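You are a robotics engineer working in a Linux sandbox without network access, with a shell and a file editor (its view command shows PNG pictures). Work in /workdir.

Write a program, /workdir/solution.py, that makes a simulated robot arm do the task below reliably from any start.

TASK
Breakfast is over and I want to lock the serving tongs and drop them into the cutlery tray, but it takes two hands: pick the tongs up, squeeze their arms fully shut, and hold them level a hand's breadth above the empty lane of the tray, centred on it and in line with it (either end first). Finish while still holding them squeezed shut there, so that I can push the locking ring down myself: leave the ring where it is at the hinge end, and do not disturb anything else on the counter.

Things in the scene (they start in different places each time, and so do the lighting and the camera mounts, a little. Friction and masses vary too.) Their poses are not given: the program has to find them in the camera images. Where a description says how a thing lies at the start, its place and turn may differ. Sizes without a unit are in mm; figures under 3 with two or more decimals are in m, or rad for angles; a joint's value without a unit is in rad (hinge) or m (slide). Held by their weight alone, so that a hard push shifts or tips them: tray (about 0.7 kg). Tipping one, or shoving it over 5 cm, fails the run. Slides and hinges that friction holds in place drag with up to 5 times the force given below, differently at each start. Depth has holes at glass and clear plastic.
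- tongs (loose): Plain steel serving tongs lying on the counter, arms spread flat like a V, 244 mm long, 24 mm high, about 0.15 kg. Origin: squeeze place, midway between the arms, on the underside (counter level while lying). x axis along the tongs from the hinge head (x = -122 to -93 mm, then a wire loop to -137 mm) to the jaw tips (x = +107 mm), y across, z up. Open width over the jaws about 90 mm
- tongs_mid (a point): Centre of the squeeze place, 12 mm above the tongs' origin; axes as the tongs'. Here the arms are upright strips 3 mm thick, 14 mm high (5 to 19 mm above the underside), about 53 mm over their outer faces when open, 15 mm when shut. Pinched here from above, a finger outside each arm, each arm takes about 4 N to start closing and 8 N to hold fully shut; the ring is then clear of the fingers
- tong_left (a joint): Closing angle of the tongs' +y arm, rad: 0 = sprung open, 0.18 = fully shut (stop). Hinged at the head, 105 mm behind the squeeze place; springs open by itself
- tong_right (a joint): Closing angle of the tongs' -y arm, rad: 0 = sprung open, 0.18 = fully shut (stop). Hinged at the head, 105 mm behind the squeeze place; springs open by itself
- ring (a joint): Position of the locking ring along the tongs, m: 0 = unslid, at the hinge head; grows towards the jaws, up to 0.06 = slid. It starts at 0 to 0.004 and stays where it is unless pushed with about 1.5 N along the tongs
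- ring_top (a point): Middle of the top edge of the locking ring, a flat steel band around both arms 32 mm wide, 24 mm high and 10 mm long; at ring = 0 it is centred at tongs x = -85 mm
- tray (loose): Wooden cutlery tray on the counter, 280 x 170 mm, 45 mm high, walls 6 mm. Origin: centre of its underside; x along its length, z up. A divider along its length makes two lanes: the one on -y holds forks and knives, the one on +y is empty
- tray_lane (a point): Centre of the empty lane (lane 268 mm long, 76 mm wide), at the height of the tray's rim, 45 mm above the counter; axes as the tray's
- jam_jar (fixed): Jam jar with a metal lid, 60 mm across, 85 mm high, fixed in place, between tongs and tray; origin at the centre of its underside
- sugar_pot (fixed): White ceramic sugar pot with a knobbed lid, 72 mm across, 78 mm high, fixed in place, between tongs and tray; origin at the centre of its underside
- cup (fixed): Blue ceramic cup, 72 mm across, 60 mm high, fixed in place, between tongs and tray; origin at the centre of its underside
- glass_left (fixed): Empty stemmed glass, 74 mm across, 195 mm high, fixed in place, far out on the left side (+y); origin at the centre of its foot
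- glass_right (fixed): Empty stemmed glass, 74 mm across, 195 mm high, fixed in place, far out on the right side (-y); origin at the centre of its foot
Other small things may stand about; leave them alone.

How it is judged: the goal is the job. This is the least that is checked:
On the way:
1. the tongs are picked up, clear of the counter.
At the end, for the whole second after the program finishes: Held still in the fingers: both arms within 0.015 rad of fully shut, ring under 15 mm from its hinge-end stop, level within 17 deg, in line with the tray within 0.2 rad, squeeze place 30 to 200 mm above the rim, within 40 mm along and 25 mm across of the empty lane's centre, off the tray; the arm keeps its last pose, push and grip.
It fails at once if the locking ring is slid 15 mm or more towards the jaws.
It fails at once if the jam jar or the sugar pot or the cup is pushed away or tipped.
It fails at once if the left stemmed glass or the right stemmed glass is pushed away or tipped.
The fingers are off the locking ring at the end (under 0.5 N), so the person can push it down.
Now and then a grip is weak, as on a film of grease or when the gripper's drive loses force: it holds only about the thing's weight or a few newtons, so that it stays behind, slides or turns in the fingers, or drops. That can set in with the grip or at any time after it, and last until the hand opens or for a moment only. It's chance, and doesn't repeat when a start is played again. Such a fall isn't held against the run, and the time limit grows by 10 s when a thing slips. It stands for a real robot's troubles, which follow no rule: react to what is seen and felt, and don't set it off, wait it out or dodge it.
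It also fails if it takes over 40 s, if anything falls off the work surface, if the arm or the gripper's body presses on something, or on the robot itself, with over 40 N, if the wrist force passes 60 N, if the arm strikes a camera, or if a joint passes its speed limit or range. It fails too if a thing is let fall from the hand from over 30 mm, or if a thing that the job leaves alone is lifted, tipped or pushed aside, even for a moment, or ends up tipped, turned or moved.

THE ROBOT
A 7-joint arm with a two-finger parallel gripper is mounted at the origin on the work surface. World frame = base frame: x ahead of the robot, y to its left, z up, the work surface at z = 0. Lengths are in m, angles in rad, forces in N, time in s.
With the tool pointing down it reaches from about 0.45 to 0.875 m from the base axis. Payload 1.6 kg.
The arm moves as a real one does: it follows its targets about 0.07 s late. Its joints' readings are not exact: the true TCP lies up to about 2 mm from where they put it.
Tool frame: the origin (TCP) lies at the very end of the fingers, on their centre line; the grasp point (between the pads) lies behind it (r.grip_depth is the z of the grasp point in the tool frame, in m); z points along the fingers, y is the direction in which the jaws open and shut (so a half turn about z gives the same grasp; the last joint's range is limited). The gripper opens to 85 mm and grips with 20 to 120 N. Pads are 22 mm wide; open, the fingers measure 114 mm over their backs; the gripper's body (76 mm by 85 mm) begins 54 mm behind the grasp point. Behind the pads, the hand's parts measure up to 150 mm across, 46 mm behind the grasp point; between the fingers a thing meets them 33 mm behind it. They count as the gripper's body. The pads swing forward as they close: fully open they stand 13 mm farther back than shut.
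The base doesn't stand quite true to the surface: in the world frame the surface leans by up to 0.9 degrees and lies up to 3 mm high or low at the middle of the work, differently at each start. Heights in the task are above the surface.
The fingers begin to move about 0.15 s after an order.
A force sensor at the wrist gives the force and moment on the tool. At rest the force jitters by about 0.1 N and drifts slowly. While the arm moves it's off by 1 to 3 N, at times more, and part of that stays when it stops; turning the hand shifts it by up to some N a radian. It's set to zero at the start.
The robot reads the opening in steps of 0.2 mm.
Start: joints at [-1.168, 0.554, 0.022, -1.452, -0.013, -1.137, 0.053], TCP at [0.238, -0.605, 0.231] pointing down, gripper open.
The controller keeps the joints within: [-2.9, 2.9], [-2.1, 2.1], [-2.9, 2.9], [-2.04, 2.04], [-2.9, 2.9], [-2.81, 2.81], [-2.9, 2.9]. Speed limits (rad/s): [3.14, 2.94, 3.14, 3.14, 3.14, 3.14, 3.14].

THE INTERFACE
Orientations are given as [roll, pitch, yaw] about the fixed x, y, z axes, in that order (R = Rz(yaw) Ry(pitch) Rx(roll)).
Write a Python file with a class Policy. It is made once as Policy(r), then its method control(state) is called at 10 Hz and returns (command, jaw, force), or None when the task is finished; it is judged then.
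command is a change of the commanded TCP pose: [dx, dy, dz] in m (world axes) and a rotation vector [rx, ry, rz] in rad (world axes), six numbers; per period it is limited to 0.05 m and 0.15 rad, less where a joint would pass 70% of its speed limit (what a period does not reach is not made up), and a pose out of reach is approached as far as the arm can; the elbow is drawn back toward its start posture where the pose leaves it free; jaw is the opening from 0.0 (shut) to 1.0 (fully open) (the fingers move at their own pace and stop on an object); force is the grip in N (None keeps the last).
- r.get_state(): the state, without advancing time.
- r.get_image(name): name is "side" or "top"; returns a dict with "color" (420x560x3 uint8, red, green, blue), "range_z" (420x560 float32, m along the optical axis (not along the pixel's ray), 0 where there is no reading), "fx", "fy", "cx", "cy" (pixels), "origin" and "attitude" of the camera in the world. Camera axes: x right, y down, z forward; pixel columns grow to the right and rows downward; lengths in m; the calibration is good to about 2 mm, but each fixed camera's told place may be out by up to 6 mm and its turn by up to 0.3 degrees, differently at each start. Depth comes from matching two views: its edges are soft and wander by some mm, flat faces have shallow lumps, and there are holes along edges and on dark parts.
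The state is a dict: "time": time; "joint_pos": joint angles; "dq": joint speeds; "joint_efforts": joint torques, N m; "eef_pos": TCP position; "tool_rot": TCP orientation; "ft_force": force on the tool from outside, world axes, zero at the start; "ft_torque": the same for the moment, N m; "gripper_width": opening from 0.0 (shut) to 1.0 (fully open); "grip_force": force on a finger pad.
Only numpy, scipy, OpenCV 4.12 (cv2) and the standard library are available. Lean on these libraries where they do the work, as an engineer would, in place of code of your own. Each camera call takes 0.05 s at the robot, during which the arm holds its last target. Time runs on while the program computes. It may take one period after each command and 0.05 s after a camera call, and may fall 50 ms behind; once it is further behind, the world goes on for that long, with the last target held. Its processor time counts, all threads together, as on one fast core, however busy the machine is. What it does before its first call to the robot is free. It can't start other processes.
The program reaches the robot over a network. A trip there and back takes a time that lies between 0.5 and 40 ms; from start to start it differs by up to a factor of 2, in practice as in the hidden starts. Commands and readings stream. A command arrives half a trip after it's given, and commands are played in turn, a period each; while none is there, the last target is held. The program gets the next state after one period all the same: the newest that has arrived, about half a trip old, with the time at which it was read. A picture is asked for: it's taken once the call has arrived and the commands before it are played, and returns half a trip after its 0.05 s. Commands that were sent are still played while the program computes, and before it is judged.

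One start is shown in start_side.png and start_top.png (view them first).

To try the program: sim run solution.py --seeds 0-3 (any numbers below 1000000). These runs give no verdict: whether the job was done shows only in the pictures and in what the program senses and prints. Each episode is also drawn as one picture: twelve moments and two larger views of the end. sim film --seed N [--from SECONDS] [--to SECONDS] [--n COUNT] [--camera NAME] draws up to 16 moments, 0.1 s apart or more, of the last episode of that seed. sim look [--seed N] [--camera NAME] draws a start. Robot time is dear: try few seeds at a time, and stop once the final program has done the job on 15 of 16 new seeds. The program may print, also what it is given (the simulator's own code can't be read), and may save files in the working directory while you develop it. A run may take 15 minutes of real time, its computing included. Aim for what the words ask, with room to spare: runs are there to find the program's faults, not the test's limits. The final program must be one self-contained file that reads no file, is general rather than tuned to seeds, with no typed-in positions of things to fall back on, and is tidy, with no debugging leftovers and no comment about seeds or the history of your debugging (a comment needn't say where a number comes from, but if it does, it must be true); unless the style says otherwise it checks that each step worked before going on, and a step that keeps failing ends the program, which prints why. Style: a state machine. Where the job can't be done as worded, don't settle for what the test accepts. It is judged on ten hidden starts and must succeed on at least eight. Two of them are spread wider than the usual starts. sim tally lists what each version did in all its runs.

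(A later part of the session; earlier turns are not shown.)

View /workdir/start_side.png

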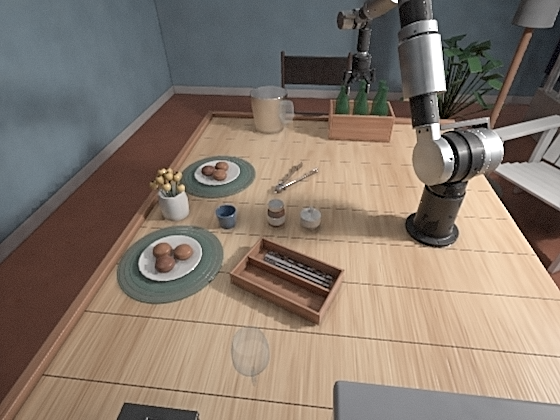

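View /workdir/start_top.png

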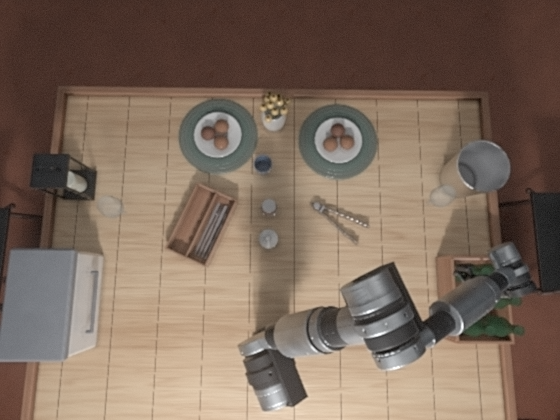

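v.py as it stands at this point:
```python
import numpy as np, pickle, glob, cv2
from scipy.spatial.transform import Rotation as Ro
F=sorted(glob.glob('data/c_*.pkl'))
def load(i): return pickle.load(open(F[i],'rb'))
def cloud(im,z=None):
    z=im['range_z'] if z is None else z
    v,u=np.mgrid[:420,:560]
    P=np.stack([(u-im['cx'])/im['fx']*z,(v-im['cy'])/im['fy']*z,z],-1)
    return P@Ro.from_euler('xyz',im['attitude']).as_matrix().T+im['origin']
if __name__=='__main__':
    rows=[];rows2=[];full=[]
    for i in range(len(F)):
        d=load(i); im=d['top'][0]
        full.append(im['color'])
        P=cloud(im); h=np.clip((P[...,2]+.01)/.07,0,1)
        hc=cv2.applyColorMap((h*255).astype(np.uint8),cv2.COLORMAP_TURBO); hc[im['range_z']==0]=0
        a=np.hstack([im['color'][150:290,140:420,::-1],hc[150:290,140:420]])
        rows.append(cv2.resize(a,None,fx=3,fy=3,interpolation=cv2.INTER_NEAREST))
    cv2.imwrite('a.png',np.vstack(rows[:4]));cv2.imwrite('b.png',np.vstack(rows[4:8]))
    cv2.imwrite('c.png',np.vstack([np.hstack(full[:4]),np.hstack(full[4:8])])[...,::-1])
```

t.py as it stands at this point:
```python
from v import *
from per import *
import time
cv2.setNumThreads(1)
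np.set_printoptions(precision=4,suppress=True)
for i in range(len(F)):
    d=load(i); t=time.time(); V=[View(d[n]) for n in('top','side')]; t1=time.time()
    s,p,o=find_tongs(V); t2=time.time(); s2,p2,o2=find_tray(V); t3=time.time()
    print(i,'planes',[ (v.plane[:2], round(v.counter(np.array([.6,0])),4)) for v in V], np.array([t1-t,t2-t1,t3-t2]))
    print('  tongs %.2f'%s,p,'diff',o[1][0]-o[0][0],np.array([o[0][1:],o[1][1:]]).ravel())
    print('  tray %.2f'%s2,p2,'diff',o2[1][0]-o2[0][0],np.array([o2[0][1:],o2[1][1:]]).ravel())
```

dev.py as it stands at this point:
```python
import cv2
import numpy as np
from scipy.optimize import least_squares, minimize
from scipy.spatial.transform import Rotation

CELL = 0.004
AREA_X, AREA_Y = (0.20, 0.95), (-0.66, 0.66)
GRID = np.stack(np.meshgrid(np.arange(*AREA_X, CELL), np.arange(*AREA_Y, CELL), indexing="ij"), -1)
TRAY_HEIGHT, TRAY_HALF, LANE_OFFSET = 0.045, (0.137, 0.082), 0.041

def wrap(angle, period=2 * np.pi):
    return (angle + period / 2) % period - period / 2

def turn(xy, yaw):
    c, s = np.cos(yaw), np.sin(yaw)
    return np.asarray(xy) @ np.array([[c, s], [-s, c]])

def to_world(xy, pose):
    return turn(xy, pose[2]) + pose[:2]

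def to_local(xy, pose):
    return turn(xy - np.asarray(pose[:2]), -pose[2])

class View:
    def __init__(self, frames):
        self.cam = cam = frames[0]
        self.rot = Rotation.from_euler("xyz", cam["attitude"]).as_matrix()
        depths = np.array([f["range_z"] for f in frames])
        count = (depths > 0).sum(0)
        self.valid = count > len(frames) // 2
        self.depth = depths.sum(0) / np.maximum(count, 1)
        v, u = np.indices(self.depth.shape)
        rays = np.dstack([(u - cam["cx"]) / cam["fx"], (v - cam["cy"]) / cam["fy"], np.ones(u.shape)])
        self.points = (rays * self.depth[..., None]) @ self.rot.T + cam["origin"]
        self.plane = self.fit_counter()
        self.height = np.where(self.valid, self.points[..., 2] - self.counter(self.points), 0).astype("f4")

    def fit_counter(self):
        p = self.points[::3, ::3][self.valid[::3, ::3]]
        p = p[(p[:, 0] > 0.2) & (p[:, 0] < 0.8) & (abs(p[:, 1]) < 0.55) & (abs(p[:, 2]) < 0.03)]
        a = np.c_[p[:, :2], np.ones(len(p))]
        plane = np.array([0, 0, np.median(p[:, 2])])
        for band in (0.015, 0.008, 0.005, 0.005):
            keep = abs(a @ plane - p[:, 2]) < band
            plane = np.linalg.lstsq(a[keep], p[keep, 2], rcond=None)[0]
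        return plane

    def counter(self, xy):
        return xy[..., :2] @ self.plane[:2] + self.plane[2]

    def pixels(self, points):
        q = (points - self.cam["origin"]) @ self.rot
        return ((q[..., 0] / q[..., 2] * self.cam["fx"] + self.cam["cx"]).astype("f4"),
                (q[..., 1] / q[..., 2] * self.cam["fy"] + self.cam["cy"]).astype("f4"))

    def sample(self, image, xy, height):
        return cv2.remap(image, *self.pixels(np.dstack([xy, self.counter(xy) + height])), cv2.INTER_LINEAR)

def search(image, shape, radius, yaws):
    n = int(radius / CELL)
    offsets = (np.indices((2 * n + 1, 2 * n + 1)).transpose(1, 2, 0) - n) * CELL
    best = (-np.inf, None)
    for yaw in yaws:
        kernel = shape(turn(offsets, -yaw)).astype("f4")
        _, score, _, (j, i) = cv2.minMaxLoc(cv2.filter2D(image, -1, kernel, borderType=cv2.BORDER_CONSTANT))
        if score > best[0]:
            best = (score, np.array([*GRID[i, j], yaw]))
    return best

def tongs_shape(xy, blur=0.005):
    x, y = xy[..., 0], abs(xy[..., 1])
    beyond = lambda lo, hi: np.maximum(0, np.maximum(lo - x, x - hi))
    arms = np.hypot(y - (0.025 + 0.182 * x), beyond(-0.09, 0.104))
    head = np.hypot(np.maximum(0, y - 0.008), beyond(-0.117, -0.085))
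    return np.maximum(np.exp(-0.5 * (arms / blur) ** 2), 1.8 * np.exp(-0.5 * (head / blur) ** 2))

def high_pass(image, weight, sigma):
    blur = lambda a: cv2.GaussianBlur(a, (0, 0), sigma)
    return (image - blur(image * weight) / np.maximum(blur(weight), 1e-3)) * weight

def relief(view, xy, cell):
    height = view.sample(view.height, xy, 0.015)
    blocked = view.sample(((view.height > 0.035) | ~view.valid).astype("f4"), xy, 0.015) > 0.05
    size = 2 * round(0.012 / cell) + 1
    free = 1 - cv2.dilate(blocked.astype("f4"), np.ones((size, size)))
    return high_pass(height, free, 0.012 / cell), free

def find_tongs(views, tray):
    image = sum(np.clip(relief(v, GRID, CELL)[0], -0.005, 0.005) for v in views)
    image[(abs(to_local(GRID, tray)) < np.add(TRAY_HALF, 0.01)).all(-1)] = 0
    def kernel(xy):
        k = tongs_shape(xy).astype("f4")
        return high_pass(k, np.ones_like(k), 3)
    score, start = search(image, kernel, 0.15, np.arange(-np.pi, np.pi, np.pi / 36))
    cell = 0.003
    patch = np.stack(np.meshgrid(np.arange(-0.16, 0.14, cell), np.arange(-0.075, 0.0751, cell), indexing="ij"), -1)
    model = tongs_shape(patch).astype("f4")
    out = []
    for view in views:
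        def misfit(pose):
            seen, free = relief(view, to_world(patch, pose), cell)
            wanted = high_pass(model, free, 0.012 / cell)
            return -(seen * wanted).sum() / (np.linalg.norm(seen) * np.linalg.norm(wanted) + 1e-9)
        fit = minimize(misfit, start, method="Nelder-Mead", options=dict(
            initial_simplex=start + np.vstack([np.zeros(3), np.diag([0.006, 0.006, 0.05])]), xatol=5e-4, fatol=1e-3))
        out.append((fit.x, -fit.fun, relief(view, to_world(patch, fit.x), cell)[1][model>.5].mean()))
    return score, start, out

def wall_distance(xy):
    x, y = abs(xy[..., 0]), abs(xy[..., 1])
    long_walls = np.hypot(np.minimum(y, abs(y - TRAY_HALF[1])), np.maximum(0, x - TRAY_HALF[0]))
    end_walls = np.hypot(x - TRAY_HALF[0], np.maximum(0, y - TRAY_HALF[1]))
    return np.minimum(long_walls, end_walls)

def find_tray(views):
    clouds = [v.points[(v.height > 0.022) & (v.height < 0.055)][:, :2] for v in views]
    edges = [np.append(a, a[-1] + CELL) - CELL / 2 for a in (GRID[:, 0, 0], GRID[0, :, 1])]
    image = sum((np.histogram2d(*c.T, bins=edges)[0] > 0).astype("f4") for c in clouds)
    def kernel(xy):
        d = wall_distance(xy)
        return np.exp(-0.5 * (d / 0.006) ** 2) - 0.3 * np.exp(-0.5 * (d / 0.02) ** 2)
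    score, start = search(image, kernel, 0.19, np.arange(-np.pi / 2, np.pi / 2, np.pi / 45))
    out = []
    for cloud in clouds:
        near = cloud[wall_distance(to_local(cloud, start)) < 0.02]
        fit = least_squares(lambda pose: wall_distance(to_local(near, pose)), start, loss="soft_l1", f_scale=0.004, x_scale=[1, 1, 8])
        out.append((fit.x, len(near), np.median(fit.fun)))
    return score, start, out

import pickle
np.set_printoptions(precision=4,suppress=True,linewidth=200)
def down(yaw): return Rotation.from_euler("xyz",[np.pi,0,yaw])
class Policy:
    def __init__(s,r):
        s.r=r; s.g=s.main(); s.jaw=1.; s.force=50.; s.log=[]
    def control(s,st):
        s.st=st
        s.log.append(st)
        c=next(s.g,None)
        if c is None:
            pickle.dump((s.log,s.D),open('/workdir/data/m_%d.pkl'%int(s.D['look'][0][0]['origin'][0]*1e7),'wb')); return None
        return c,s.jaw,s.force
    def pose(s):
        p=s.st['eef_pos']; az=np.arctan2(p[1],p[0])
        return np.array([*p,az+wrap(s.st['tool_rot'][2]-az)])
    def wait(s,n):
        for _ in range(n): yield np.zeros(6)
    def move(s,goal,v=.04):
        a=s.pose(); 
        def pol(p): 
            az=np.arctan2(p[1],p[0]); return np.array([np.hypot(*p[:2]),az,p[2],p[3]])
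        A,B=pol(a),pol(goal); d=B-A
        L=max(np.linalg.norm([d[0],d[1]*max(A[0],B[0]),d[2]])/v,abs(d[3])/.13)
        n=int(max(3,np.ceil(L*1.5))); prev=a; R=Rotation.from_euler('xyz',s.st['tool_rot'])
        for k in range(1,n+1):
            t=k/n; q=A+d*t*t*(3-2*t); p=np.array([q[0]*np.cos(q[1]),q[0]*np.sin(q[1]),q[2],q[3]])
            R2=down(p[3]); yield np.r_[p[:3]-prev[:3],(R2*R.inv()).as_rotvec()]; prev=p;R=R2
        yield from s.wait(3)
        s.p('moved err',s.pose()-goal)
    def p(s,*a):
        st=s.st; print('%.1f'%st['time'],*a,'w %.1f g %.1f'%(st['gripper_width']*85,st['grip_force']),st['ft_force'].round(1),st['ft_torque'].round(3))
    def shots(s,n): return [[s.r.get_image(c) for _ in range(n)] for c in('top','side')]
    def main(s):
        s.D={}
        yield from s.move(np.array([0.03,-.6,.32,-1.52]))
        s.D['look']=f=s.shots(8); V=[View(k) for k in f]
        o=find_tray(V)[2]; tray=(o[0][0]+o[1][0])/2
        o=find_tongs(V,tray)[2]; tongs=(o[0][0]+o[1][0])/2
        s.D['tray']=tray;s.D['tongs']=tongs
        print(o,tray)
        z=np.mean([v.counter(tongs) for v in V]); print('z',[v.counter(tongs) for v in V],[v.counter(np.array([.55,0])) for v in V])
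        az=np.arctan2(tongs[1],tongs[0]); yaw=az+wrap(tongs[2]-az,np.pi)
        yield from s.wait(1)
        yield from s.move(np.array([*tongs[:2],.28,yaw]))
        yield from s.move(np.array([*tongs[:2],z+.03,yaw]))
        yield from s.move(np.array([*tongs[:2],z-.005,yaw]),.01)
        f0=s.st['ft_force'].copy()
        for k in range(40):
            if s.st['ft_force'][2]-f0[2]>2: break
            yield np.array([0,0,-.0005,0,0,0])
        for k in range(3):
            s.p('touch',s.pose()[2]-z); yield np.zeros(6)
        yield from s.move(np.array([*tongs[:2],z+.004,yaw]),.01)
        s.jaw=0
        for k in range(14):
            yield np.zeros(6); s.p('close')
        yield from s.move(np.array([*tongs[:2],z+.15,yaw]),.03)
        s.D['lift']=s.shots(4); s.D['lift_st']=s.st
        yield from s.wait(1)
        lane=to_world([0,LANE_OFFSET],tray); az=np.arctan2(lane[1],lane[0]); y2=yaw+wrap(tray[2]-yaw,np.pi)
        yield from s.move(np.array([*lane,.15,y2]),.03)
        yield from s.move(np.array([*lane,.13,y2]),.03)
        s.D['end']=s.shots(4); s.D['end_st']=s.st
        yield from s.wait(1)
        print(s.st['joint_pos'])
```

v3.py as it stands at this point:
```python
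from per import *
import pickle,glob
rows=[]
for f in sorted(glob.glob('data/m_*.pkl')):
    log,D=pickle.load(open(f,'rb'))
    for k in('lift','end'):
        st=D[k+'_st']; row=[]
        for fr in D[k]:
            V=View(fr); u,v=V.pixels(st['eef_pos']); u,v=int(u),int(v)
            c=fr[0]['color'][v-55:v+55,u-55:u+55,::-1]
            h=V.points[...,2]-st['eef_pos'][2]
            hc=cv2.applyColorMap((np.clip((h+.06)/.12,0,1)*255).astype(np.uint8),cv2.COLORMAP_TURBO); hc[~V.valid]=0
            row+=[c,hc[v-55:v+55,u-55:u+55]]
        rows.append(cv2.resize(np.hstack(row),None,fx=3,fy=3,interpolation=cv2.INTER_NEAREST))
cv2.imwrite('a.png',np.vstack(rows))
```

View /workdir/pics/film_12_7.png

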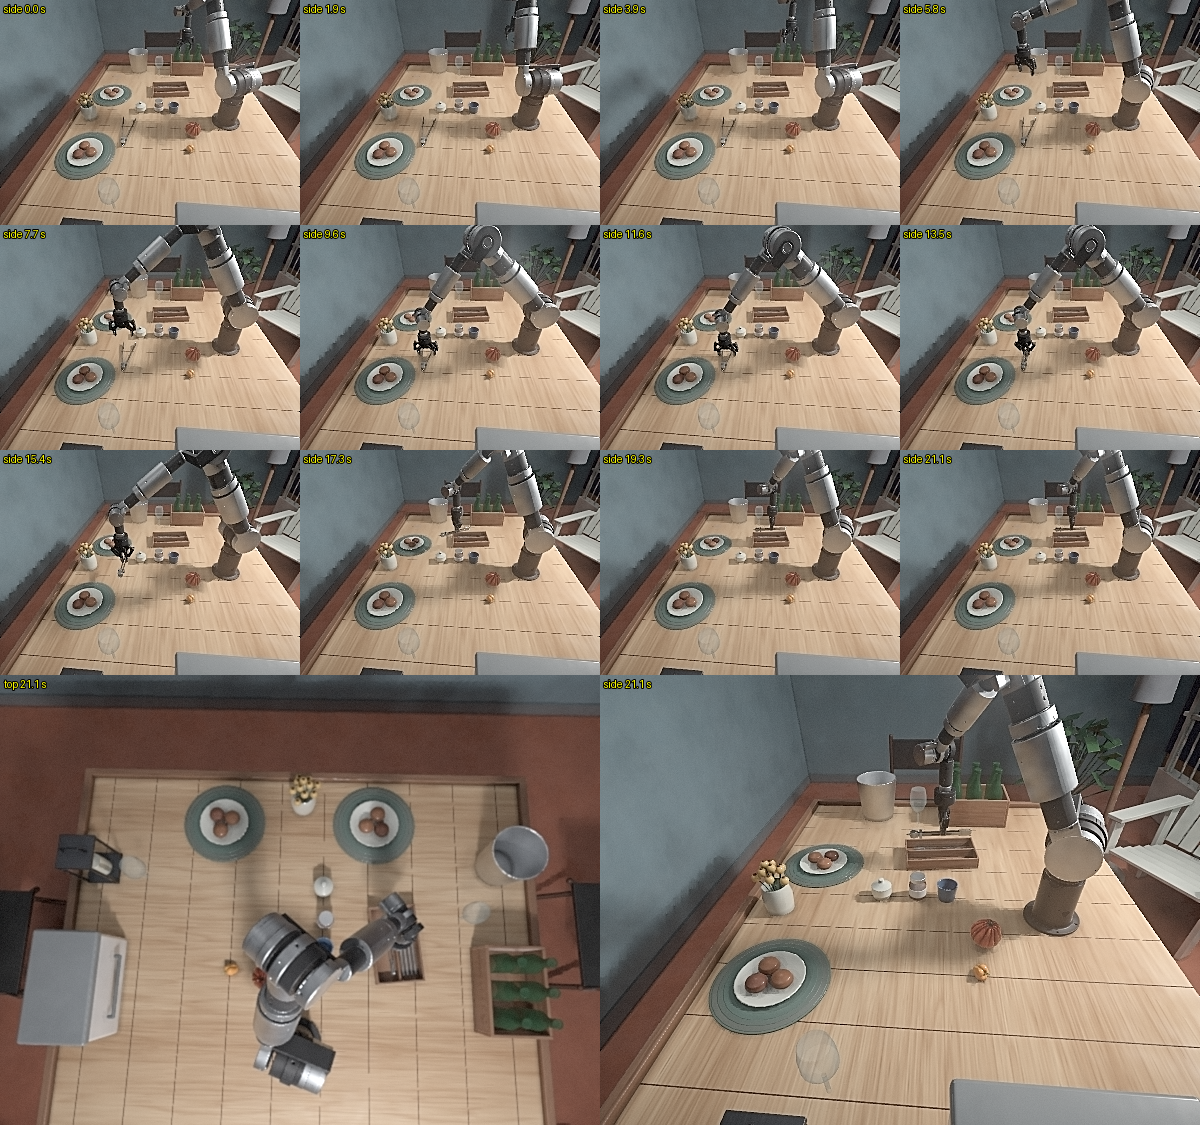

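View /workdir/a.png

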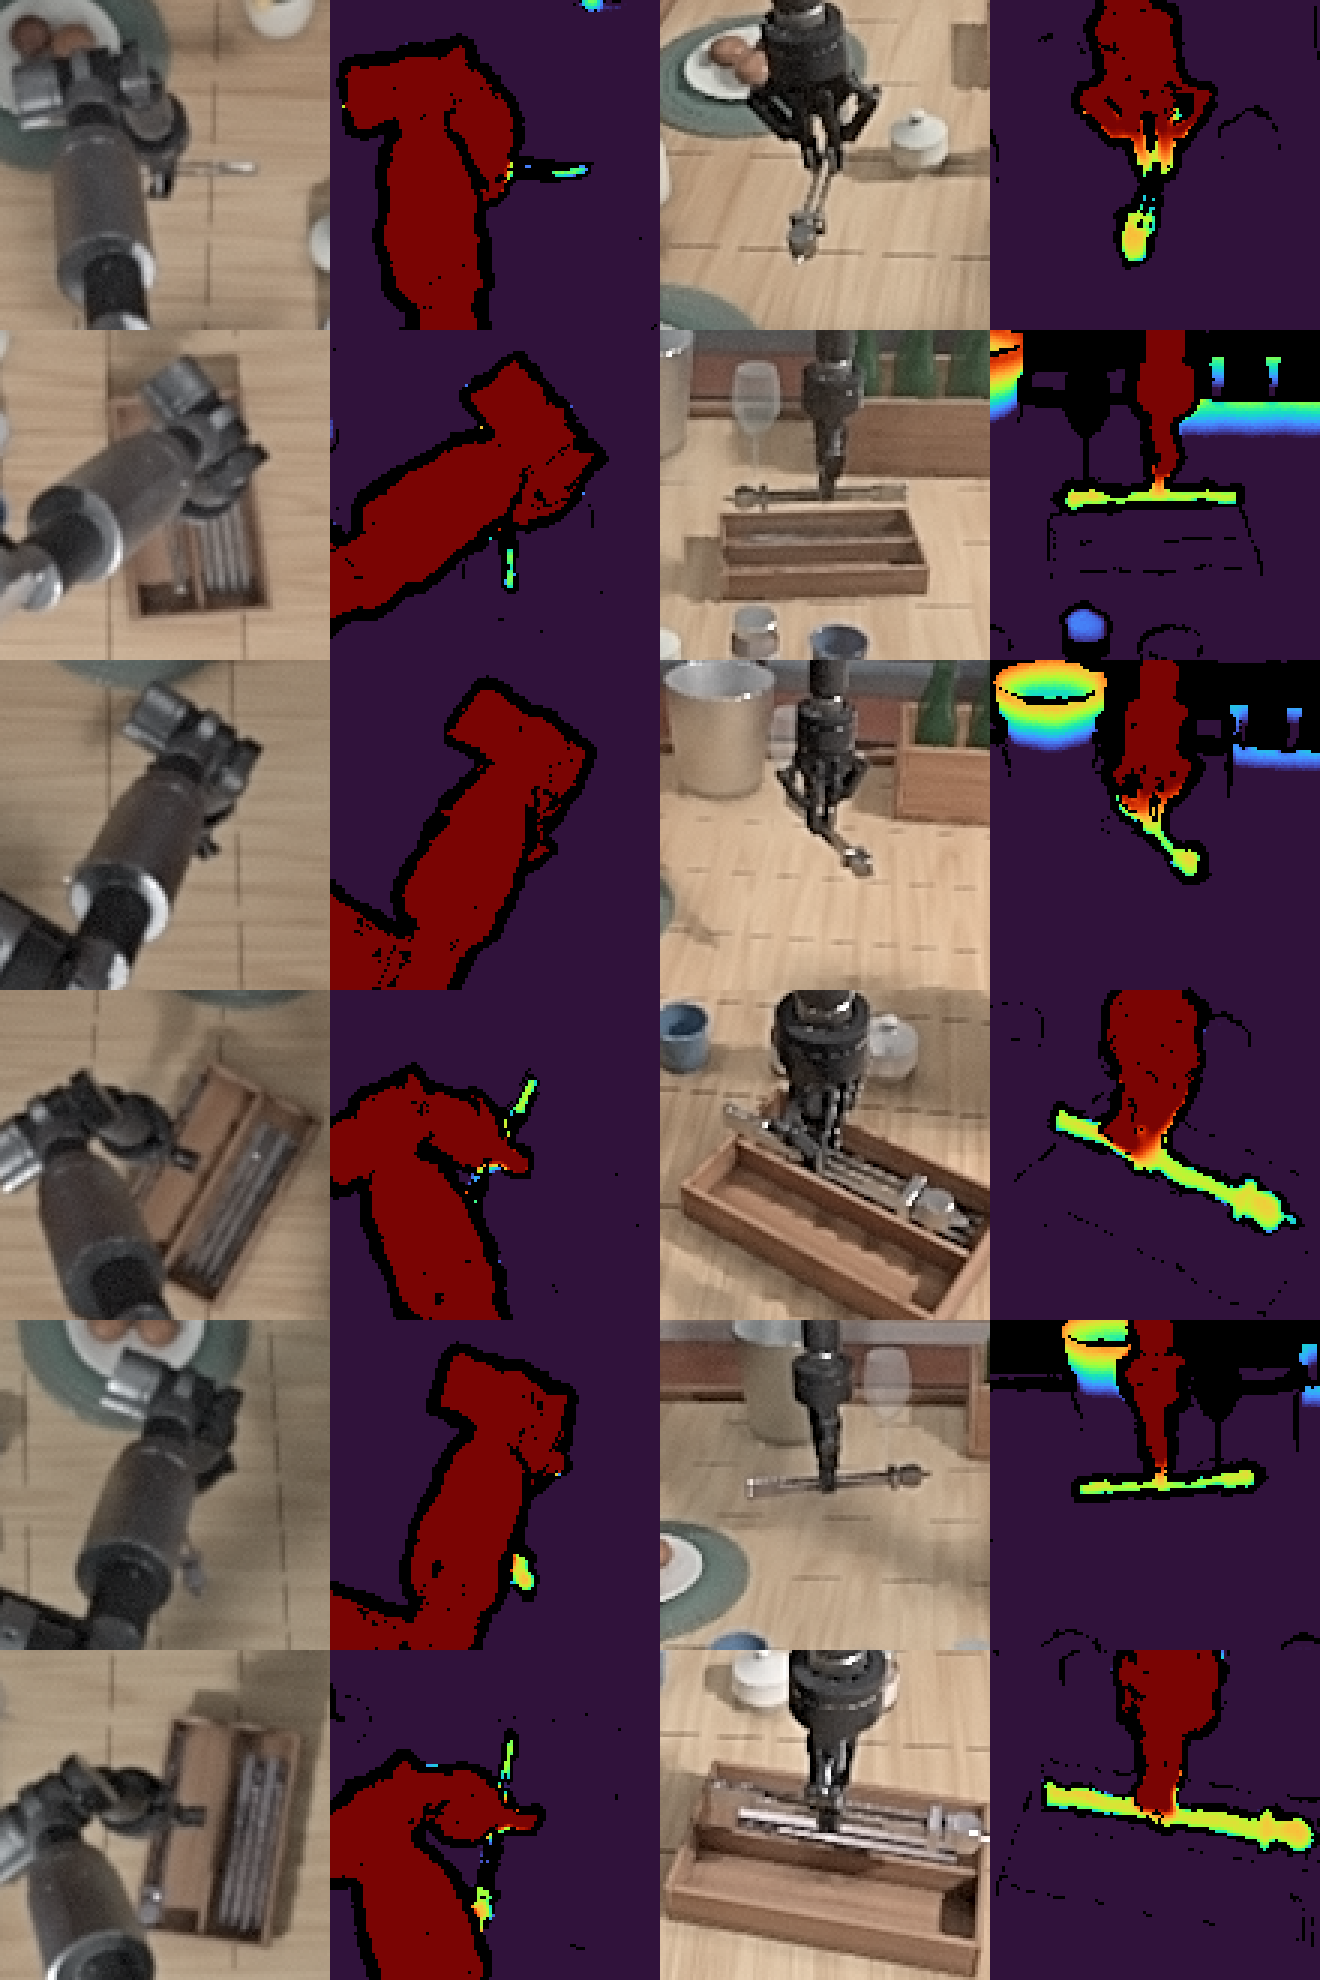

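```bash
cd /workdir; cat > solution.py <<'E'
"""Pick up the serving tongs, squeeze them shut and hold them above the tray's empty lane.

Poses on the counter are (x, y, yaw). Hand poses are (x, y, z, yaw) with the fingers pointing down.
"""
from collections import namedtuple

import cv2
import numpy as np
from scipy.optimize import least_squares, minimize
from scipy.spatial.transform import Rotation

# Map of the part of the counter that is searched.
CELL = 0.004
GRID = np.stack(np.meshgrid(np.arange(0.12, 0.95, CELL), np.arange(-0.68, 0.68, CELL), indexing="ij"), -1)

# The things.
TRAY_HEIGHT = 0.045
TRAY_HALF = np.array([0.137, 0.082])    # to the middle of the walls
LANE_OFFSET = 0.041
TONGS_MID = 0.012                       # squeeze place above the underside
TONGS_ENDS = (-0.122, 0.107)            # hinge head and jaw tips
SHUT_WIDTH = (0.009, 0.016)             # finger openings that mean "tongs in hand, fully shut"

# The hand.
FULL_OPENING = 0.085
GRIP_FORCE = 40.0
GRASP_HEIGHT = 0.004                    # fingertips above the counter
HOVER_HEIGHT = 0.06
CARRY_HEIGHT = 0.16
TRAVEL_HEIGHT = 0.28                    # clears the stemmed glasses, also with tongs dangling over the pots
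HAND_BREADTH = 0.09
LOOKOUT = np.array([0.03, -0.60, 0.30, -1.52])  # hand pose that leaves both cameras a free view
MAX_TWIST = 2.3                         # hand's yaw against the arm's bearing, inside the last joint's range
FAST, CARRYING, SLOW = 0.045, 0.035, 0.008      # m per period
TURN_RATE = 0.13                        # rad per period
RAMP = 4                                # periods to reach full speed
CONTACT_FORCE = 8.0

MAX_GRASPS = 4
MAX_LOOKS = 3

Hold = namedtuple("Hold", "tilt shift sag")


# ---------------------------------------------------------------- geometry

def wrap(angle, period=2 * np.pi):
    return (angle + period / 2) % period - period / 2


def turn(xy, yaw):
    c, s = np.cos(yaw), np.sin(yaw)
    return np.asarray(xy) @ np.array([[c, s], [-s, c]])


def to_world(xy, pose):
    return turn(xy, pose[2]) + pose[:2]


def to_local(xy, pose):
    return turn(xy - pose[:2], -pose[2])


def bearing(xy):
    return np.arctan2(xy[1], xy[0])


def to_polar(pose):
    """Hand pose as (radius, bearing, z, twist). Straight lines in these keep the joints in range."""
    return np.array([np.hypot(*pose[:2]), bearing(pose), pose[2], wrap(pose[3] - bearing(pose))])


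def from_polar(polar):
    radius, angle, z, twist = polar
    return np.array([radius * np.cos(angle), radius * np.sin(angle), z, angle + twist])


def pointing_down(yaw):
    return Rotation.from_euler("xyz", [np.pi, 0, yaw])


# ---------------------------------------------------------------- perception

class View:
    """Averaged frames of one camera, as world points and as heights above the counter."""

    def __init__(self, frames):
        self.cam = cam = frames[0]
        self.rot = Rotation.from_euler("xyz", cam["attitude"]).as_matrix()
        depths = np.array([f["range_z"] for f in frames])
        count = (depths > 0).sum(0)
        self.valid = count > len(frames) // 2
        depth = depths.sum(0) / np.maximum(count, 1)
        v, u = np.indices(depth.shape)
        rays = np.dstack([(u - cam["cx"]) / cam["fx"], (v - cam["cy"]) / cam["fy"], np.ones(u.shape)])
        self.points = (rays * depth[..., None]) @ self.rot.T + cam["origin"]
        self.plane = self.fit_counter()
        self.height = np.where(self.valid, self.points[..., 2] - self.counter(self.points), 0).astype("f4")

    def fit_counter(self):
        p = self.points[::3, ::3][self.valid[::3, ::3]]
        p = p[(p[:, 0] > 0.2) & (p[:, 0] < 0.8) & (abs(p[:, 1]) < 0.55) & (abs(p[:, 2]) < 0.03)]
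        a = np.c_[p[:, :2], np.ones(len(p))]
        plane = np.array([0, 0, np.median(p[:, 2])])
        for band in (0.015, 0.008, 0.005, 0.005):
            keep = abs(a @ plane - p[:, 2]) < band
            plane = np.linalg.lstsq(a[keep], p[keep, 2], rcond=None)[0]
        return plane

    def counter(self, xy):
        return xy[..., :2] @ self.plane[:2] + self.plane[2]

    def sample(self, image, xy, height):
        """Values of `image` where the grid `xy`, `height` above the counter, is seen."""
        cam = self.cam
        q = (np.dstack([xy, self.counter(xy) + height]) - cam["origin"]) @ self.rot
        u = q[..., 0] / q[..., 2] * cam["fx"] + cam["cx"]
        v = q[..., 1] / q[..., 2] * cam["fy"] + cam["cy"]
        return cv2.remap(image, u.astype("f4"), v.astype("f4"), cv2.INTER_LINEAR)


def patch(x_range, y_range, cell):
    return np.stack(np.meshgrid(np.arange(*x_range, cell), np.arange(*y_range, cell), indexing="ij"), -1)


def best_matches(image, template, radius, yaws):
    """Poses at which `template` (a function of local xy) matches a map on GRID, best first."""
    n = int(radius / CELL)
    offsets = (np.indices((2 * n + 1, 2 * n + 1)).transpose(1, 2, 0) - n) * CELL
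    scores = np.array([cv2.filter2D(image, -1, template(turn(offsets, -yaw)).astype("f4"),
                                    borderType=cv2.BORDER_CONSTANT) for yaw in yaws])
    best = scores.max(0)
    for _ in range(4):
        i, j = np.unravel_index(best.argmax(), best.shape)
        yield np.array([*GRID[i, j], yaws[scores[:, i, j].argmax()]])
        cv2.circle(best, (int(j), int(i)), 8, 0, -1)


def wall_distance(xy):
    """Distance to the nearest wall or the divider, in the tray's frame."""
    x, y = abs(xy[..., 0]), abs(xy[..., 1])
    long_walls = np.hypot(np.minimum(y, abs(y - TRAY_HALF[1])), np.maximum(0, x - TRAY_HALF[0]))
    end_walls = np.hypot(x - TRAY_HALF[0], np.maximum(0, y - TRAY_HALF[1]))
    return np.minimum(long_walls, end_walls)


def find_tray(views):
    """Pose of the tray with the empty lane on its +y side, or None."""
    clouds = [v.points[(v.height > 0.022) & (v.height < 0.055)][:, :2] for v in views]
    edges = [np.append(a, a[-1] + CELL) - CELL / 2 for a in (GRID[:, 0, 0], GRID[0, :, 1])]
    image = sum((np.histogram2d(*c.T, bins=edges)[0] > 0).astype("f4") for c in clouds)

    def template(xy):
        d = wall_distance(xy)
        return np.exp(-0.5 * (d / 0.006) ** 2) - 0.3 * np.exp(-0.5 * (d / 0.02) ** 2)

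    for start in best_matches(image, template, 0.19, np.arange(-np.pi / 2, np.pi / 2, np.pi / 45)):
        poses = []
        for cloud in clouds:
            near = cloud[wall_distance(to_local(cloud, start)) < 0.02]
            if len(near) > 250:
                fit = least_squares(lambda pose: wall_distance(to_local(near, pose)), start,
                                    loss="soft_l1", f_scale=0.004, x_scale=[1, 1, 8])
                if np.median(fit.fun) < 0.005:
                    poses.append(fit.x)
        if poses:
            tray = np.mean(poses, 0)
            if woodiness(views[0], tray, -LANE_OFFSET) > woodiness(views[0], tray, LANE_OFFSET):
                tray[2] += np.pi
            return tray
    return None


def woodiness(view, tray, lane_y):
    """How brown a lane looks: bare wood is browner than steel cutlery."""
    floor = to_world(patch((-0.1, 0.1), (lane_y - 0.025, lane_y + 0.025), CELL), tray)
    rgb = view.sample(view.cam["color"], floor, 0.015).astype(float)
    return np.mean((rgb[..., 0] - rgb[..., 2]) / (rgb.sum(-1) + 1))


def tongs_shape(xy):
    """Relief of the open tongs as the depth cameras blur it: two thin arms and a solid head."""
    x, y = xy[..., 0], abs(xy[..., 1])
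    arms = np.hypot(y - (0.025 + 0.182 * x), x - np.clip(x, -0.09, 0.104))
    head = np.hypot(np.maximum(0, y - 0.008), x - np.clip(x, -0.117, -0.085))
    return np.maximum(np.exp(-0.5 * (arms / 0.005) ** 2), 1.8 * np.exp(-0.5 * (head / 0.005) ** 2)).astype("f4")


def high_pass(image, weight, cell):
    """Remove the depth's broad lumps, using only the cells that have weight."""
    total, norm = (cv2.GaussianBlur(a, (0, 0), 0.012 / cell) for a in (image * weight, weight))
    return (image - total / np.maximum(norm, 1e-3)) * weight


def relief(view, xy, cell):
    """Fine relief of the counter on the grid `xy`, and the mask of cells away from taller things."""
    blocked = view.sample(((view.height > 0.035) | ~view.valid).astype("f4"), xy, 0.015) > 0.05
    size = 2 * round(0.012 / cell) + 1
    free = 1 - cv2.dilate(blocked.astype("f4"), np.ones((size, size)))
    return high_pass(view.sample(view.height, xy, 0.015), free, cell), free


def fit_tongs(view, start):
    """Refine the tongs' pose in one view; returns the pose and its correlation with the model."""
    cell = 0.003
    local = patch((-0.16, 0.14), (-0.075, 0.076), cell)
    model = tongs_shape(local)

    def misfit(pose):
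        seen, free = relief(view, to_world(local, pose), cell)
        wanted = high_pass(model, free, cell)
        return -(seen * wanted).sum() / (np.linalg.norm(seen) * np.linalg.norm(wanted) + 1e-9)

    simplex = start + np.vstack([np.zeros(3), np.diag([0.006, 0.006, 0.05])])
    fit = minimize(misfit, start, method="Nelder-Mead",
                   options=dict(initial_simplex=simplex, xatol=5e-4, fatol=1e-3, maxfev=120))
    return fit.x, -fit.fun


def find_tongs(views, tray):
    """Pose of the tongs lying flat on the counter, or None."""
    image = sum(np.clip(relief(v, GRID, CELL)[0], -0.005, 0.005) for v in views)
    image[(abs(to_local(GRID, tray)) < TRAY_HALF + 0.01).all(-1)] = 0

    def template(xy):
        shape = tongs_shape(xy)
        return high_pass(shape, np.ones_like(shape), CELL)

    for start in best_matches(image, template, 0.15, np.arange(-np.pi, np.pi, np.pi / 36)):
        fits = [fit_tongs(v, start) for v in views]
        if max(match for _, match in fits) > 0.55:
            return np.mean([pose for pose, match in fits
                            if match > 0.55 or (match > 0.4 and np.hypot(*(pose - start)[:2]) < 0.015)], 0)
    return None


def measure_hold(view, hand, heading):
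    """How the shut tongs sit in the hand, or None if they aren't seen there.

    tilt: slope towards the jaws; shift: squeeze place ahead of the fingers (None unless both ends
    are seen); sag: squeeze place below where it was gripped.
    """
    points = view.points[view.valid & (view.height > 0.1)]
    along, across = to_local(points[:, :2], np.array([*hand[:2], heading])).T
    up = points[:, 2] - (hand[2] + TONGS_MID - GRASP_HEIGHT)
    fingers = abs(along) < np.where(up > 0.025, 0.055, 0.03)
    keep = (abs(across) < 0.025) & (np.hypot(along, up) < 0.17) & (up < 0.07) & ~fingers
    if keep.sum() < 25:
        return None
    along, up = along[keep], up[keep]
    dx, dz, x0, z0 = cv2.fitLine(np.c_[along, up].astype("f4"), cv2.DIST_L1, 0, 1e-4, 1e-3).ravel()
    slope = dz / (dx or 1e-6)
    ends = np.percentile(along, [1, 99])
    whole = abs(np.ptp(ends) - np.ptp(TONGS_ENDS)) < 0.02
    return Hold(np.arctan(slope), np.mean(ends - TONGS_ENDS) if whole else None, slope * x0 - z0)


# ---------------------------------------------------------------- the state machine

class Policy:
    """Each state is a generator: it yields one command per period and returns the next state."""

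    def __init__(self, r):
        cv2.setNumThreads(1)
        self.robot = r
        self.state = None
        self.target = None          # commanded hand pose
        self.jaw = 1.0
        self.plane = None           # the counter
        self.tray = None
        self.pick = None            # hand pose at the grasp
        self.flip = 0.0             # tongs' heading minus the hand's yaw
        self.grasps = 0
        self.machine = self.run()

    def control(self, state):
        self.state = state
        command = next(self.machine, None)
        return None if command is None else (command, self.jaw, GRIP_FORCE)

    def run(self):
        self.target = self.hand()
        current = self.survey
        while current:
            self.say(current.__name__)
            current = yield from current()

    def say(self, text):
        print(f"{self.state['time']:5.1f} s  {text}")

    def give_up(self, reason):
        self.say(f"giving up: {reason}")
        return None

    # ---- states

    def survey(self):
        """Swing the arm out of the way and locate the tray and the tongs."""
        if self.grasps == MAX_GRASPS:
            return self.give_up(f"no good hold on the tongs in {MAX_GRASPS} grasps")
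        self.jaw = 1.0
        if self.grasps:
            yield from self.move(self.at_height(self.target, TRAVEL_HEIGHT), FAST)
        yield from self.move(LOOKOUT, FAST)
        for _ in range(MAX_LOOKS):
            yield from self.wait(2)
            views = [self.look(name, 8) for name in ("top", "side")]
            self.plane = np.mean([v.plane for v in views], 0)
            self.tray = find_tray(views)
            tongs = None if self.tray is None else find_tongs(views, self.tray)
            if tongs is not None:
                yaw = bearing(tongs) + wrap(tongs[2] - bearing(tongs), np.pi)
                self.pick = self.at_height([*tongs[:2], 0, yaw], GRASP_HEIGHT)
                self.flip = tongs[2] - yaw
                return self.approach
        return self.give_up("can't find the tray" if self.tray is None else "can't find the tongs on the counter")

    def approach(self):
        """Bring the open fingers down on either side of the squeeze place."""
        self.grasps += 1
        yield from self.move(self.at_height(self.pick, TRAVEL_HEIGHT), FAST)
        if not (yield from self.reach(self.at_height(self.pick, HOVER_HEIGHT), FAST)):
            return self.give_up("the tongs are out of reach")
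        if not (yield from self.move(self.pick, SLOW, self.contact_guard())):
            self.say("the fingers met something on the way down")
            return self.survey
        return self.squeeze

    def squeeze(self):
        """Close the fingers until the tongs are fully shut."""
        self.jaw = 0.0
        for _ in range(15):
            yield from self.wait(1)
            if self.grip_fault() is None:
                yield from self.wait(1)
                return self.lift
        self.say(self.grip_fault())
        return self.release

    def lift(self):
        """Lift the tongs and check that they came along, level."""
        yield from self.move(self.at_height(self.target, CARRY_HEIGHT), CARRYING, self.grip_fault)
        yield from self.wait(2)
        fault = self.grip_fault() or self.hold_fault(self.see_hold())
        return self.recover(fault) if fault else self.carry

    def carry(self):
        """Carry the tongs over the pots and lower them to a hand's breadth above the empty lane."""
        goal = self.over_lane()
        if (yield from self.move(self.at_height(goal, CARRY_HEIGHT), CARRYING, self.grip_fault)):
            yield from self.reach(goal, CARRYING, self.grip_fault)
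        fault = self.grip_fault()
        return self.recover(fault) if fault else self.confirm

    def confirm(self):
        """Finish once the tongs are seen and felt to be shut, level and over the lane."""
        hold = self.see_hold()
        yield from self.wait(1)
        fault = self.grip_fault() or self.hold_fault(hold)
        if fault:
            return self.recover(fault)
        lane = self.over_lane()
        along, across = to_local(self.hand()[:2], lane[[0, 1, 3]])
        if abs(along) > 0.025 or abs(across) > 0.015:
            return self.give_up("the lane's centre is out of reach")
        self.say(f"done: opening {1000 * self.opening():.1f} mm, tilt {np.degrees(hold.tilt):.1f} deg")
        return None

    def recover(self, fault):
        """Choose the state that follows a bad hold."""
        self.say(fault)
        return self.survey if self.opening() < SHUT_WIDTH[0] else self.put_back

    def put_back(self):
        """Lay badly held tongs down where they were picked up."""
        def dropped():
            return self.opening() < SHUT_WIDTH[0]

        if np.hypot(*(self.target - self.pick)[:2]) > 0.02:
            for pose in (self.target, self.pick):
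                if not (yield from self.move(self.at_height(pose, TRAVEL_HEIGHT), CARRYING, dropped)):
                    return self.survey
        yield from self.move(self.at_height(self.pick, CARRY_HEIGHT), CARRYING)
        yield from self.wait(2)
        yield from self.move(self.pick, SLOW, self.contact_guard())
        return self.release

    def release(self):
        """Open the fingers fully."""
        self.jaw = 1.0
        for _ in range(15):
            yield from self.wait(1)
            if self.opening() > FULL_OPENING - 0.005:
                return self.survey
        return self.give_up("the fingers don't open")

    # ---- sensing

    def hand(self):
        return np.array([*self.state["eef_pos"], self.state["tool_rot"][2]])

    def opening(self):
        return self.state["gripper_width"] * FULL_OPENING

    def look(self, camera, frames):
        return View([self.robot.get_image(camera) for _ in range(frames)])

    def see_hold(self):
        hand = self.hand()
        return measure_hold(self.look("side", 3), hand, hand[3] + self.flip)

    def grip_fault(self):
        """What the fingers feel to be wrong, or None."""
        if self.opening() < SHUT_WIDTH[0]:
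            return "the fingers are empty"
        if self.opening() > SHUT_WIDTH[1]:
            return "the tongs aren't fully shut"
        if self.state["grip_force"] < GRIP_FORCE / 2:
            return "the grip is weak"
        return None

    @staticmethod
    def hold_fault(hold):
        """What the camera shows to be wrong, or None."""
        if hold is None:
            return "the tongs aren't seen in the hand"
        if abs(hold.tilt) > np.radians(8):
            return "the tongs have turned in the fingers"
        if abs(hold.shift or 0) > 0.025 or hold.sag > 0.015:
            return "the tongs have slid in the fingers"
        return None

    def contact_guard(self):
        """A test for an upward push on the hand, relative to the force now."""
        zero = self.state["ft_force"][2]
        return lambda: self.state["ft_force"][2] - zero > CONTACT_FORCE

    # ---- motion

    def at_height(self, pose, height):
        return np.array([*pose[:2], self.plane @ [*pose[:2], 1] + height, pose[3]])

    def over_lane(self):
        """Final hand pose: in line with the tray, by the shorter turn that the wrist allows."""
        centre = to_world([0, LANE_OFFSET], self.tray)
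        twist = wrap(self.tray[2] - bearing(centre), np.pi)
        options = [t for t in twist + np.pi * np.arange(-1, 2) if abs(t) < MAX_TWIST]
        twist = min(options, key=lambda t: abs(t - to_polar(self.pick)[3]))
        height = TRAY_HEIGHT + HAND_BREADTH - TONGS_MID + GRASP_HEIGHT
        return self.at_height([*centre, 0, bearing(centre) + twist], height)

    def wait(self, periods):
        for _ in range(periods):
            yield np.zeros(6)

    def move(self, goal, speed, stop=lambda: False):
        """Move the target to `goal` with ramped speed. Returns False if `stop` cut the move short."""
        start, end = to_polar(self.target), to_polar(goal)
        change = end - start
        length = np.linalg.norm([change[0], change[1] * max(start[0], end[0]), change[2]])
        periods = max(1, int(np.ceil(max(length / speed, abs(change[1] + change[3]) / TURN_RATE))))
        steps = np.convolve(np.ones(periods), np.ones(RAMP))
        for share in np.cumsum(steps) / steps.sum():
            if stop():
                return False
            pose = from_polar(start + share * change)
            step, self.target = pose - self.target, pose
            yield np.array([*step[:3], 0, 0, wrap(step[3])])
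        return True

    def reach(self, goal, speed, stop=lambda: False):
        """Move to `goal`, settle, and make up what the arm fell short by. Returns whether it got there."""
        for _ in range(3):
            if not (yield from self.move(goal, speed, stop)):
                return False
            yield from self.wait(2)
            error = (pointing_down(goal[3]) * Rotation.from_euler("xyz", self.state["tool_rot"]).inv()).as_rotvec()
            if np.linalg.norm(self.hand()[:3] - goal[:3]) < 0.004 and np.linalg.norm(error) < 0.02:
                return True
            yield np.array([0, 0, 0, *error[:2], 0])
            self.target = self.hand()
        return False
E
cat > mkdev.sh <<'E'
cat solution.py > dev.py
cat >> dev.py <<'X'

import pickle
np.set_printoptions(precision=4,suppress=True,linewidth=200)
_P=Policy
class Policy(_P):
    def __init__(s,r):
        s.shots=[]; s.log=[]; s.key=None; super().__init__(r)
    def look(s,c,n):
        f=[s.robot.get_image(c) for _ in range(n)]
        if s.key is None: s.key=int(f[0]['origin'][0]*1e7); print('key',s.key)
        s.shots.append((c,s.state,s.flip,[dict(k,color=k['color'] if i==0 else None) for i,k in enumerate(f)]))
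        return View(f)
    def see_hold(s):
        h=super().see_hold(); print('      hold',h and np.array([np.degrees(h.tilt),np.nan if h.shift is None else h.shift*1e3,h.sag*1e3]).round(1)); return h
    def control(s,st):
        s.log.append(st)
        c=super().control(st)
        if c is None:
            print('      tray',s.tray,'pick',s.pick,'q',st['joint_pos'])
            pickle.dump((s.log,s.shots),open('/workdir/data/r_%d.pkl'%s.key,'wb'))
        return c
X
E
cat > t.py <<'E'
from v import *
from solution import *
import time
np.set_printoptions(precision=4,suppress=True)
for i in range(len(F)):
    d=load(i); V=[View(d[n]) for n in('top','side')]
    tr=find_tray(V); print(tr,find_tongs(V,tr),woodiness(V[0],tr,.041),woodiness(V[0],tr,-.041))
for f in sorted(glob.glob('data/m_*.pkl')):
    log,D=pickle.load(open(f,'rb'))
    fl=wrap(D['tongs'][2]-D['lift_st']['tool_rot'][2])
    for k in('lift','end'):
        st=D[k+'_st']; h=np.array([*st['eef_pos'],st['tool_rot'][2]])
        print(measure_hold(View(D[k][1][:3]),h,h[3]+fl))
E
python3 t.py
```

```text
[ 0.355  -0.3469  0.1081] [ 0.622   0.122  -1.5768] 0.10186192849518223 0.022021799800489517
[ 0.4431 -0.2788 -0.4061] [0.5529 0.2441 1.6645] 0.12238867142227441 0.025739054080684193
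[ 0.4398  0.2558 -0.4648] [ 0.4591 -0.3006 -1.0407] 0.15816905034672285 0.04213977152463192
[ 0.3868  0.2723 -0.1502] [ 0.5427 -0.2511  0.193 ] 0.12879757472927447 0.02432571653260449
[ 0.4539  0.2087 -0.4821] [ 0.5326 -0.2628  2.2107] 0.14435226591654068 0.03001001431953504
[0.4592 0.3635 0.211 ] [ 0.4676 -0.3559  1.3599] 0.16140944219964887 0.04519519011644623
[ 0.5208 -0.2072 -0.113 ] [0.5224 0.1954 2.746 ] 0.15644563614087423 0.04036952954771319
[ 0.4622 -0.2375 -0.5024] [0.3657 0.3949 1.8019] 0.14126362882899549 0.03391383897805216
Hold(tilt=np.float32(-0.08897036), shift=np.float64(-0.002801173758668063), sag=np.float32(0.009089344))
Hold(tilt=np.float32(-0.011910258), shift=np.float64(-0.002811331781954682), sag=np.float32(0.00616308))
Hold(tilt=np.float32(-0.106551774), shift=np.float64(-0.0022698516236573096), sag=np.float32(0.014912766))
Hold(tilt=np.float32(-0.032076336), shift=np.float64(0.0008844216749795616), sag=np.float32(0.0048669535))
Hold(tilt=np.float32(-0.008286534), shift=np.float64(-0.0077088772641178555), sag=np.float32(0.0074138734))
Hold(tilt=np.float32(-0.024463365), shift=np.float64(-0.00383698720247317), sag=np.float32(0.0010006774))
```

```bash
cd /workdir; python3 - <<'E'
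s=open('solution.py').read()
s=s.replace('"tilt shift sag"','"tilt shift"')
s=s.replace("""(None unless both ends
    are seen); sag: squeeze place below where it was gripped.""","""(None unless both ends
    are seen).""")
s=s.replace("""    dx, dz, x0, z0 = cv2.fitLine(np.c_[along, up].astype("f4"), cv2.DIST_L1, 0, 1e-4, 1e-3).ravel()
    slope = dz / (dx or 1e-6)
""","""    dx, dz = cv2.fitLine(np.c_[along, up].astype("f4"), cv2.DIST_L1, 0, 1e-4, 1e-3).ravel()[:2]
""")
s=s.replace("Hold(np.arctan(slope), np.mean(ends - TONGS_ENDS) if whole else None, slope * x0 - z0)","Hold(wrap(np.arctan2(dz, dx), np.pi), np.mean(ends - TONGS_ENDS) if whole else None)")
s=s.replace(" or hold.sag > 0.015","").replace("def hold_fault(hold):","def hold_fault(hold, max_tilt):").replace("> np.radians(8)","> max_tilt")
s=s.replace("self.hold_fault(self.see_hold())","self.hold_fault(self.see_hold(), LIFT_TILT)").replace("self.hold_fault(hold)","self.hold_fault(hold, FINAL_TILT)")
s=s.replace("MAX_GRASPS = 4","""LIFT_TILT = np.radians(13)              # wider, as the camera may see the lifted tongs end-on
FINAL_TILT = np.radians(8)
MAX_GRASPS = 4""")
open('solution.py','w').write(s)
E
sed -i 's/,h.sag\*1e3//' mkdev.sh; sh mkdev.sh; sim run dev.py --seeds 0,8-14
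```

```text
seed 0: ran (12.87 s, 0.43 s of it while the program computed)
  peaks (forces smoothed over 0.04 s; joint_speed as a share of its limit): {'wrist_N': 20.4, 'joint_speed': 0.3}
  printed:
      0.0 s  survey
    key 2516863
      1.1 s  approach
      6.0 s  squeeze
      6.8 s  lift
          hold [ -3.6 -16.3]
      7.8 s  carry
     11.3 s  confirm
          hold [ 0.5 -6.6]
     11.6 s  done: opening 13.1 mm, tilt 0.5 deg
          tray [0.4589 0.3637 0.2094] pick [ 0.4695 -0.3511  0.0035 -1.8067] q [ 0.5806  0.546   0.2782 -1.7413 -0.1853 -0.8808  0.729 ]
seed 8: ran (12.94 s, 0.4 s of it while the program computed)
  peaks (forces smoothed over 0.04 s; joint_speed as a share of its limit): {'wrist_N': 18.76, 'joint_speed': 0.28}
  printed:
      0.0 s  survey
    key 2734689
      1.1 s  approach
      6.3 s  squeeze
      7.1 s  lift
          hold [-0.8  nan]
      8.1 s  carry
     11.3 s  confirm
          hold [0.6 4.8]
     11.6 s  done: opening 12.8 mm, tilt 0.6 deg
          tray [ 0.4125  0.2046 -0.0127] pick [ 0.5415 -0.3567  0.0105 -1.6297] q [ 0.5355  0.3884  0.0726 -2.0217 -0.0405 -0.7331  0.6453]
seed 9: ran (12.92 s, 0.41 s of it while the program computed)
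  peaks (forces smoothed over 0.04 s; joint_speed as a share of its limit): {'wrist_N': 43.82, 'joint_speed': 0.28}
  printed:
      0.0 s  survey
    key 2591650
      1.1 s  approach
      6.3 s  squeeze
      7.1 s  lift
          hold [-1.4  7.8]
      8.1 s  carry
     11.3 s  confirm
          hold [-1.1 -4.6]
     11.6 s  done: opening 13.5 mm, tilt -1.1 deg
          tray [0.3765 0.285  0.0543] pick [ 0.5593 -0.268  -0.0035 -0.6854] q [ 0.7148  0.4324  0.0737 -1.9936 -0.0466 -0.7176  0.7624]
seed 10: ran (13.74 s, 0.43 s of it while the program computed)
  peaks (forces smoothed over 0.04 s; joint_speed as a share of its limit): {'wrist_N': 19.78, 'joint_speed': 0.3}
  printed:
      0.0 s  survey
    key 2858405
      1.1 s  approach
      7.7 s  squeeze
      8.5 s  lift
          hold [-1.3 -8.1]
      9.5 s  carry
     12.2 s  confirm
          hold [-0.9 -4.6]
     12.4 s  done: opening 13.0 mm, tilt -0.9 deg
          tray [ 0.4292 -0.171  -0.0319] pick [0.4672 0.3354 0.0106 0.8948] q [ 0.0153  0.4384 -0.3155 -2.0125  0.2011 -0.7203 -0.392 ]
seed 11: ran (12.89 s, 0.41 s of it while the program computed)
  peaks (forces smoothed over 0.04 s; joint_speed as a share of its limit): {'wrist_N': 18.83, 'joint_speed': 0.32}
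  printed:
      0.0 s  survey
    key 2320775
      1.1 s  approach
      6.2 s  squeeze
      7.0 s  lift
          hold [-4. nan]
      8.0 s  carry
     11.3 s  confirm
          hold [-0.4 -4.4]
     11.6 s  done: opening 13.1 mm, tilt -0.4 deg
          tray [ 0.3608  0.3645 -0.4408] pick [ 0.4398 -0.2686  0.0046 -1.3844] q [ 0.7623  0.4956  0.1391 -1.8625 -0.0925 -0.7902  1.3907]
seed 12: ran (13.97 s, 0.43 s of it while the program computed)
  peaks (forces smoothed over 0.04 s; joint_speed as a share of its limit): {'wrist_N': 17.18, 'joint_speed': 0.28}
  printed:
      0.0 s  survey
    key 2388596
      1.1 s  approach
      8.0 s  squeeze
      8.8 s  lift
          hold [ -0.7 -11.2]
      9.8 s  carry
     12.4 s  confirm
          hold [-2.8  1.7]
     12.7 s  done: opening 13.0 mm, tilt -2.8 deg
          tray [ 0.5154 -0.1595 -0.4561] pick [0.5627 0.3297 0.0071 1.0162] q [-0.0089  0.5545 -0.2331 -1.7802  0.166  -0.8261  0.1355]
seed 13: ran (13.34 s, 0.42 s of it while the program computed)
  peaks (forces smoothed over 0.04 s; joint_speed as a share of its limit): {'wrist_N': 22.51, 'joint_speed': 0.31}
  printed:
      0.0 s  survey
    key 2810724
      1.1 s  approach
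      7.4 s  squeeze
      8.2 s  lift
          hold [  3.1 -18.3]
      9.2 s  carry
     11.7 s  confirm
          hold [ 0.2 -6. ]
     12.0 s  done: opening 13.1 mm, tilt 0.2 deg
          tray [ 0.5252 -0.236  -0.1272] pick [0.5061 0.2013 0.0061 1.6321] q [-0.1257  0.5951 -0.2576 -1.7286  0.192  -0.8427 -0.3413]
seed 14: ran (12.28 s, 0.42 s of it while the program computed)
  peaks (forces smoothed over 0.04 s; joint_speed as a share of its limit): {'wrist_N': 23.51, 'joint_speed': 0.33}
  printed:
      0.0 s  survey
    key 2547225
      1.1 s  approach
      6.4 s  squeeze
      7.2 s  lift
          hold [-2.8  nan]
      8.2 s  carry
     10.7 s  confirm
          hold [-0.2  1.9]
     11.0 s  done: opening 13.1 mm, tilt -0.2 deg
          tray [0.5104 0.2142 0.1569] pick [ 0.481  -0.1832  0.0073 -1.0604] q [ 0.383   0.5049  0.1828 -1.8357 -0.121  -0.8123  0.4696]
seed 0 drawn, picture: /workdir/pics/film_20_0.png
seed 8 drawn, picture: /workdir/pics/film_20_8.png
seed 9 drawn, picture: /workdir/pics/film_20_9.png
seed 10 drawn, picture: /workdir/pics/film_20_10.png
seed 11 drawn, picture: /workdir/pics/film_20_11.png
seed 12 drawn, picture: /workdir/pics/film_20_12.png
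seed 13 drawn, picture: /workdir/pics/film_20_13.png
seed 14 drawn, picture: /workdir/pics/film_20_14.png
8 run
```

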